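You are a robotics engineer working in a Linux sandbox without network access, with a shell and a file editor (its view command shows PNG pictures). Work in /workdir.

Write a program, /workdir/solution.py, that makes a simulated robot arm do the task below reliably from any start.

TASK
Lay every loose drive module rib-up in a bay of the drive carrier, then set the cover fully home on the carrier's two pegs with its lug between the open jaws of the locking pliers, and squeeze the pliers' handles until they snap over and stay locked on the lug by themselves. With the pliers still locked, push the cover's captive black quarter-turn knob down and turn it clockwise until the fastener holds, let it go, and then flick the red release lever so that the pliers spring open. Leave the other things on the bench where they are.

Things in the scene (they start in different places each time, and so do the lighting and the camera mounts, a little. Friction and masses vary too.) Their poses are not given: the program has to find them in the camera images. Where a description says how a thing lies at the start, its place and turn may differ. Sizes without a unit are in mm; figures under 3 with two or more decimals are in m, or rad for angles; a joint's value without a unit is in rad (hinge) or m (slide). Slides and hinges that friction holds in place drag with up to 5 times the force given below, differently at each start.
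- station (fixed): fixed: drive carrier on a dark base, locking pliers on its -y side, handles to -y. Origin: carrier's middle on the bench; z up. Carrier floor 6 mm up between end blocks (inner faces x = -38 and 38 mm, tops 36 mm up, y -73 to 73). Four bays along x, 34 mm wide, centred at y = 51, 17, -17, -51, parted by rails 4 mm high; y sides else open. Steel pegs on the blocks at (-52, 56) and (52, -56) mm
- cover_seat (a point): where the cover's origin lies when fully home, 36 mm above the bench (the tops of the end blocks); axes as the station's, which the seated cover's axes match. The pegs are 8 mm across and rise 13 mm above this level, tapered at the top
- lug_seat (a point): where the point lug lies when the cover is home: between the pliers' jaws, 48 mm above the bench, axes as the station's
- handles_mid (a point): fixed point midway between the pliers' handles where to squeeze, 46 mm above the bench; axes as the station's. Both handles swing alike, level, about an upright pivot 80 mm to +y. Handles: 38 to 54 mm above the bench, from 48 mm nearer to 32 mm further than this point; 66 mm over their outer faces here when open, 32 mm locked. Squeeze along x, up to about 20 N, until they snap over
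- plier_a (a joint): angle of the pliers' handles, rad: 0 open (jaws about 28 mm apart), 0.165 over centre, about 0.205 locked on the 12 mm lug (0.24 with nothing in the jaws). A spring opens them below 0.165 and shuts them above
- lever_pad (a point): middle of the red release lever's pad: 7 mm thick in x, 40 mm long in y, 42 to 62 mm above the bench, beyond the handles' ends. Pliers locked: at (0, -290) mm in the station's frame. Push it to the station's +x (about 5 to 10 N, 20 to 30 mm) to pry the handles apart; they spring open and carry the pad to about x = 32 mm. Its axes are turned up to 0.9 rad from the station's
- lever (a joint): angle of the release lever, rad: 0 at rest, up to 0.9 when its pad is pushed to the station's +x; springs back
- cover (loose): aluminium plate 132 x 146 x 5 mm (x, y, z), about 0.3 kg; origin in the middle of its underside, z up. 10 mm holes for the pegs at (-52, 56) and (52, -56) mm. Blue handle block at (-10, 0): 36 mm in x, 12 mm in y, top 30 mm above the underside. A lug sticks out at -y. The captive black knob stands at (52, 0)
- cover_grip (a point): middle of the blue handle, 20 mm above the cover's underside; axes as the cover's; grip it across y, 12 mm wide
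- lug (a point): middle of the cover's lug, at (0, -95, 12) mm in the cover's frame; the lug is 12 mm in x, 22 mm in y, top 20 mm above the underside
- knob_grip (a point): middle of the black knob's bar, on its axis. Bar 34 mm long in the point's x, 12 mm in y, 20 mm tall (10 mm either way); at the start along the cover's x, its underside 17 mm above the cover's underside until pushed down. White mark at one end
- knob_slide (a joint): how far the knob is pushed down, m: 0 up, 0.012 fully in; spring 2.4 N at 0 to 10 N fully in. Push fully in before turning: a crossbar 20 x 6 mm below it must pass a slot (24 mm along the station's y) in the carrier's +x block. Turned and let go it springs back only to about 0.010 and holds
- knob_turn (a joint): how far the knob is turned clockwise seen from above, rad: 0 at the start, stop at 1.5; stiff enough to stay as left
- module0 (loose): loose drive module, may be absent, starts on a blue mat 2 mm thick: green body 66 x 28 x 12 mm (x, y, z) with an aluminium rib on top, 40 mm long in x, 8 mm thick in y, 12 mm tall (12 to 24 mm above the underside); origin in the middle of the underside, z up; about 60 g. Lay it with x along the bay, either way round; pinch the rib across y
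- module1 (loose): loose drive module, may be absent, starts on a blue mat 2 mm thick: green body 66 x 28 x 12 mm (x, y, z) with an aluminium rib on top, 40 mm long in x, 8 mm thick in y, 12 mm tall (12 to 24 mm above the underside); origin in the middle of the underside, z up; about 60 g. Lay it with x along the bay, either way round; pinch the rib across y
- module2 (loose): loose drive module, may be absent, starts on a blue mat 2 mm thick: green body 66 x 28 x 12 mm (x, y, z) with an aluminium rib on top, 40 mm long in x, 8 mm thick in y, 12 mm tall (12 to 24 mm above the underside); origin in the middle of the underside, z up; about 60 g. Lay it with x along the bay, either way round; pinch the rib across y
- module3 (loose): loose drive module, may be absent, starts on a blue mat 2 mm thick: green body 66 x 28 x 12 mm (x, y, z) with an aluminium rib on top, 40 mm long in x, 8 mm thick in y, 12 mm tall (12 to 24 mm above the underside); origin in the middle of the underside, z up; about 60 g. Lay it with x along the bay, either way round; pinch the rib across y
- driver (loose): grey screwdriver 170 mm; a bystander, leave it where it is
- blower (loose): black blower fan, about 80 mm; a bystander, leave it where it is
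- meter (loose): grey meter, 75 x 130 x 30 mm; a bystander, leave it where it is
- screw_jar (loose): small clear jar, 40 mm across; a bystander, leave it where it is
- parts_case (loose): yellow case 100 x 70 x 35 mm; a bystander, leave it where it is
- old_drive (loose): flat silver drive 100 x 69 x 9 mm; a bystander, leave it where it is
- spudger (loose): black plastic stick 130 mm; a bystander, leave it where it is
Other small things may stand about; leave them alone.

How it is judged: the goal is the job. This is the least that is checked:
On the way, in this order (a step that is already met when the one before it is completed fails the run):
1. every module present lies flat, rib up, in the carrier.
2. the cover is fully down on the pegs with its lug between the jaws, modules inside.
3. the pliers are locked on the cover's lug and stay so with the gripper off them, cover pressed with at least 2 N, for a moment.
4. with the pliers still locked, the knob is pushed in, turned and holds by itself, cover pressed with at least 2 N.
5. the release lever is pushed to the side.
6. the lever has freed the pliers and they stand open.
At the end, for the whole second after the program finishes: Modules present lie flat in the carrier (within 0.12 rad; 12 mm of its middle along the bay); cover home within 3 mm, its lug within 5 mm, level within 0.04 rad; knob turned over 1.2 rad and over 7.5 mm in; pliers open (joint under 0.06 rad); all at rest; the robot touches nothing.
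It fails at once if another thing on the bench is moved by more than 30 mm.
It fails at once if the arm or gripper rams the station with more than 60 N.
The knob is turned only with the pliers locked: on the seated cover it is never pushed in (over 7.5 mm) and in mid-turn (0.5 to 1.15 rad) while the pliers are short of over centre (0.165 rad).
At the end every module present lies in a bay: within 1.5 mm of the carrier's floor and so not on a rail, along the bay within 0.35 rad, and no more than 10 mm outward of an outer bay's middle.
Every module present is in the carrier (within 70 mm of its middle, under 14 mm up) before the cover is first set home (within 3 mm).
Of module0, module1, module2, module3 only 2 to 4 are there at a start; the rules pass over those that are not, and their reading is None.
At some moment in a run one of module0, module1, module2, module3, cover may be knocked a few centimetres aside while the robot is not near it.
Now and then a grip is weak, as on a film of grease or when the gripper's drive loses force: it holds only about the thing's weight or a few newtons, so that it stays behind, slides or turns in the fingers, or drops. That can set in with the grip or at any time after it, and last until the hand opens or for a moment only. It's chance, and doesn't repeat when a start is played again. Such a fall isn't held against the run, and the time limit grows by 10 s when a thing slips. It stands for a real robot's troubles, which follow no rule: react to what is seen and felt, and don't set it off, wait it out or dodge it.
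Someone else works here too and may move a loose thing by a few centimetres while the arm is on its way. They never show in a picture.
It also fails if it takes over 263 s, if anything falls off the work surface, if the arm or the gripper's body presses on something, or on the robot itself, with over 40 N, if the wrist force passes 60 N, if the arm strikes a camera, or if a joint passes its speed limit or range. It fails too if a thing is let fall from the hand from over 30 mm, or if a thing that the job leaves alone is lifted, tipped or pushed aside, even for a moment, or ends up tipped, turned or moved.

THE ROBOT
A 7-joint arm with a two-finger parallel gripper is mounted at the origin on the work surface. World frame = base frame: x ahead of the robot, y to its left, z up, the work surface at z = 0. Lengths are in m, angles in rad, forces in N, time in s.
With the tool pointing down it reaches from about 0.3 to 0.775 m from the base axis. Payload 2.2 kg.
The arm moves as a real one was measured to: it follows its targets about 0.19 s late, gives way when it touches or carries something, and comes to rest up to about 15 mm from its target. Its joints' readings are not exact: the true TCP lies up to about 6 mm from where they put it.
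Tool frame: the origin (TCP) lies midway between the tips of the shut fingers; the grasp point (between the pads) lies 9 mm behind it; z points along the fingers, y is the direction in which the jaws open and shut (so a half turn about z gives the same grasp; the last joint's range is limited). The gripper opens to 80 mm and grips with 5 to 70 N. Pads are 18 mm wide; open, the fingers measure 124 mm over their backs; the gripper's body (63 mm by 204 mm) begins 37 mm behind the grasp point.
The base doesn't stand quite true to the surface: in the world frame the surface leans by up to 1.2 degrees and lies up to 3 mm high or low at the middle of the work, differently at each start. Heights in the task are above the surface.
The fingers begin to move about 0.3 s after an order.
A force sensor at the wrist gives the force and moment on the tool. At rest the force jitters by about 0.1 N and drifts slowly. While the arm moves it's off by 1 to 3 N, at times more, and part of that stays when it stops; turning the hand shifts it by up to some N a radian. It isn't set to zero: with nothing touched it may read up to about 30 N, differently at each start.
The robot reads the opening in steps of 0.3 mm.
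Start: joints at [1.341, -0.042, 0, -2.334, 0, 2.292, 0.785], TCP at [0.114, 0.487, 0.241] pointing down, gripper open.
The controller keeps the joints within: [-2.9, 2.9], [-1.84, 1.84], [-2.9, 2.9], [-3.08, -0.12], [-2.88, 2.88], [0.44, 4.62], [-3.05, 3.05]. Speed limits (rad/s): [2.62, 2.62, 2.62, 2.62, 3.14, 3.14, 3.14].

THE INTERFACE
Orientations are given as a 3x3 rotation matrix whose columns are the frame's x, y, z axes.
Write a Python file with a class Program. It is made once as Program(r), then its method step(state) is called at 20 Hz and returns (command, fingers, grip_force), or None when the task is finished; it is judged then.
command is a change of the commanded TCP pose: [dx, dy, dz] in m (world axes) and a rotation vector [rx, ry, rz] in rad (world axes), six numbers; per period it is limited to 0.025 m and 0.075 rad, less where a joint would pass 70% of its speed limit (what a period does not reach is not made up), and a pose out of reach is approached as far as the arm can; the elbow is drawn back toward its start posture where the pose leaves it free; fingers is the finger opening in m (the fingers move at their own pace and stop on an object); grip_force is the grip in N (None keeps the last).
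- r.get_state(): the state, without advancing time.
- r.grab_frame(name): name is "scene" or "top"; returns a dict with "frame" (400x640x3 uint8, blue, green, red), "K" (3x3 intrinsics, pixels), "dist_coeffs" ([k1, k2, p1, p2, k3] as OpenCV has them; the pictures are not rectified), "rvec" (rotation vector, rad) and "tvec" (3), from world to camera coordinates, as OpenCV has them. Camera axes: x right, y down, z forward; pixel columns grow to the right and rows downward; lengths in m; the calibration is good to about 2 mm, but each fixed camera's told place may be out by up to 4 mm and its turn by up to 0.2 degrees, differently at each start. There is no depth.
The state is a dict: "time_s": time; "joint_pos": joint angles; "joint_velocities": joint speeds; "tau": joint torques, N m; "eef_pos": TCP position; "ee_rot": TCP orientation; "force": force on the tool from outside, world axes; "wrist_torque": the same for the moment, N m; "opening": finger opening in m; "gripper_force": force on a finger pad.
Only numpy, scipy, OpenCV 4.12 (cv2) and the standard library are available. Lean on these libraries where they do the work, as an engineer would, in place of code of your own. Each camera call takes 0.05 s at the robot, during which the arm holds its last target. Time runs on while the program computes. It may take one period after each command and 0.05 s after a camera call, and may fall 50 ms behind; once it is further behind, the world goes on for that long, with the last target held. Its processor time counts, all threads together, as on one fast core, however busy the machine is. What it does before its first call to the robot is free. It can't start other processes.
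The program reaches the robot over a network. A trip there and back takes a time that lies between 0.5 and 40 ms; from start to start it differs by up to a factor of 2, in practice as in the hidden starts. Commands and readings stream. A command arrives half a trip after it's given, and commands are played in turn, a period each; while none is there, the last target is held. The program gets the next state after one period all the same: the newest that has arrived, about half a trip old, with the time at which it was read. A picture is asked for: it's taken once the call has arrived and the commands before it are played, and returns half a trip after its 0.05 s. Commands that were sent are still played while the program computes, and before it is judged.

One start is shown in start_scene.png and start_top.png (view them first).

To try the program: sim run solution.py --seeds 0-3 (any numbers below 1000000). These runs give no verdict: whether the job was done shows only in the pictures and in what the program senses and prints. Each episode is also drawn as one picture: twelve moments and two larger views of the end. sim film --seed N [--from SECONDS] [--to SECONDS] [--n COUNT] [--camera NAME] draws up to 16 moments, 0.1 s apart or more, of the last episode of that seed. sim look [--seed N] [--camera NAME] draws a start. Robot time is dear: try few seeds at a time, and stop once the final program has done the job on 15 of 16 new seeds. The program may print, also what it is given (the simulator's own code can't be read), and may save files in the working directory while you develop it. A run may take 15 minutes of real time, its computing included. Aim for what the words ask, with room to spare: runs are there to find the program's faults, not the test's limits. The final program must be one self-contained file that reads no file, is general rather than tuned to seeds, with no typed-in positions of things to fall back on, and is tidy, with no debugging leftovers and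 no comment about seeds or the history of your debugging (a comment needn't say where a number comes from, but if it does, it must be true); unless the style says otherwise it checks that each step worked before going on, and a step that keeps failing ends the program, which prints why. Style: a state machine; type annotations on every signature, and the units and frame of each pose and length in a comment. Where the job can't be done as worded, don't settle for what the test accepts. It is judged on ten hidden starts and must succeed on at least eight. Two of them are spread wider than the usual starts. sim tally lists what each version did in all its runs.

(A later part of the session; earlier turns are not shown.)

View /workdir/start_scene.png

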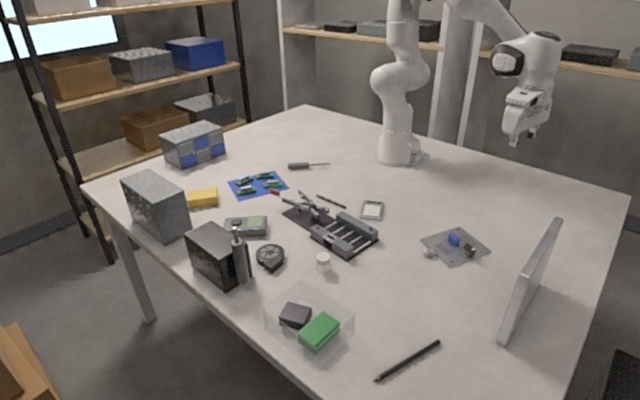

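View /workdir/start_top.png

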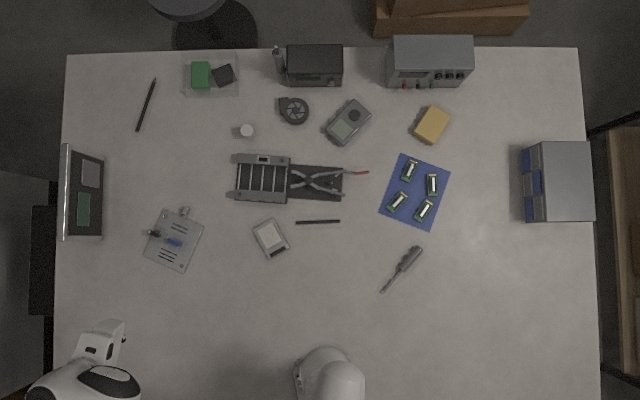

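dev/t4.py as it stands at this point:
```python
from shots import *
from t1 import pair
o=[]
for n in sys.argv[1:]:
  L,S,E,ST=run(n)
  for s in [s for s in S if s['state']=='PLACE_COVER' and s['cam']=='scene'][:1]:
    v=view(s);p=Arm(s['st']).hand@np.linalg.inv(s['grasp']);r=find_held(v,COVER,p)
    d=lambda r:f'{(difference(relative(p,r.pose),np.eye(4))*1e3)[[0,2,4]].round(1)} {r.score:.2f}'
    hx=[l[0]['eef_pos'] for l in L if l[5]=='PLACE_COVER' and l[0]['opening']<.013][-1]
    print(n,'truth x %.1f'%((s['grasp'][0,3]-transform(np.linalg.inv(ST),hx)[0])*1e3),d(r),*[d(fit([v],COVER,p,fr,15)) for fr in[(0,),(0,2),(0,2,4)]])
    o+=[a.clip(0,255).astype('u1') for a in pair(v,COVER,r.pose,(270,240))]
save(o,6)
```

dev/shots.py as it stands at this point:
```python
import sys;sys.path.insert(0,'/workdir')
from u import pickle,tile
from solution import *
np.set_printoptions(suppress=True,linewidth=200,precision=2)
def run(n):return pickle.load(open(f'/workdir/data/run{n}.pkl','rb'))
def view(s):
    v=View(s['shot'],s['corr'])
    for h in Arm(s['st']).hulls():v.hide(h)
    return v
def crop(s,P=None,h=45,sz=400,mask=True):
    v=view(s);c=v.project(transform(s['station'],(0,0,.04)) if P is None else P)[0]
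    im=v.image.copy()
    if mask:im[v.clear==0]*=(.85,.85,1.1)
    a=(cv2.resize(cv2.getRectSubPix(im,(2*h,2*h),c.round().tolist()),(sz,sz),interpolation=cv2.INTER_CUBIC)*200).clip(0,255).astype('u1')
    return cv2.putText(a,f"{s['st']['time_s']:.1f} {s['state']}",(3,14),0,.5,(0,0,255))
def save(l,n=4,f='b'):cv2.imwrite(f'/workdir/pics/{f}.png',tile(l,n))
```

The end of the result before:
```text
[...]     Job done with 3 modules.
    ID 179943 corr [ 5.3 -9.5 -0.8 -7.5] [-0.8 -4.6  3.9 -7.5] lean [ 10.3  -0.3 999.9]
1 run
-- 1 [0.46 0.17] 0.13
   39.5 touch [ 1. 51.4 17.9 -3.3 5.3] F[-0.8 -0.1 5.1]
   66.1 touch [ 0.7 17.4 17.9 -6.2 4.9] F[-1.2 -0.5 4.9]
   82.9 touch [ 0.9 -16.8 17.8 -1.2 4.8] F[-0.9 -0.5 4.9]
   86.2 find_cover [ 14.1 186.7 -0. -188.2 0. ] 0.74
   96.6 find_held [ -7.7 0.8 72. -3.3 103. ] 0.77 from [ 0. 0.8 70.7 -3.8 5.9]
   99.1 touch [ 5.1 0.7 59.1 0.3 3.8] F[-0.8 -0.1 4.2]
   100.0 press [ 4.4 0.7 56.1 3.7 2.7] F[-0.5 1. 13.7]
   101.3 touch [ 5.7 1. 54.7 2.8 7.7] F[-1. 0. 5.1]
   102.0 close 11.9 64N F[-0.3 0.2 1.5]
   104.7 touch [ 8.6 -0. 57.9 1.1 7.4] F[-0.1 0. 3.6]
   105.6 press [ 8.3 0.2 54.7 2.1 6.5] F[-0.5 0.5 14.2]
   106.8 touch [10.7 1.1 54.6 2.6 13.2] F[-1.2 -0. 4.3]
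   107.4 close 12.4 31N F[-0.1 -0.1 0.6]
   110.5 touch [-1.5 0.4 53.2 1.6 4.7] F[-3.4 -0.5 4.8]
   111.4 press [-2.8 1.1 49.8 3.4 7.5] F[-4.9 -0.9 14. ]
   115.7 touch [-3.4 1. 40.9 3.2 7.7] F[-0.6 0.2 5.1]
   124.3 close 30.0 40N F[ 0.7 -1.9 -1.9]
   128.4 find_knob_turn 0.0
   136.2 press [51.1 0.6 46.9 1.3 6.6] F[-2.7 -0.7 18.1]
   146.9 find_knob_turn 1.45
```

```bash
cd /workdir/dev; cp ../data/run1.pkl ../data/runA1.pkl; cp ../data/run7.pkl ../data/runA7.pkl; python3 t4.py A1 A7 6 10;  python3 -c "
from shots import *
save([crop([s for s in run(n)[1] if s['state']=='PLACE_COVER'][0],h=40,mask=m) for m in(0,1) for n in('A1','A4','A11','A6')],4,'a')"
```

View /workdir/pics/a.png

```text
A1 truth x 0.5 [ -7.7   1.3 100.1] 0.77 [-1.4 -0.   0. ] 0.72 [-6.3 -4.   0. ] 0.71 [ -7.7   1.3 100.1] 0.77
A7 truth x -2.7 [ -2.7  -1.  -12.9] 0.88 [-2.8  0.   0. ] 0.88 [-3.4 -0.8  0. ] 0.88 [ -2.7  -1.  -12.9] 0.88
6 truth x 0.7 [  1.7 -20.9  47.6] 0.50 [-2.9 -0.  -0. ] 0.25 [-7.1 -6.6 -0. ] 0.31 [-8.  -5.4 46.4] 0.33
10 truth x -2.4 [-1.2 -1.2  2.6] 0.87 [-0.1  0.   0. ] 0.83 [-1.2 -1.4  0. ] 0.87 [-1.2 -1.2  2.6] 0.87
```

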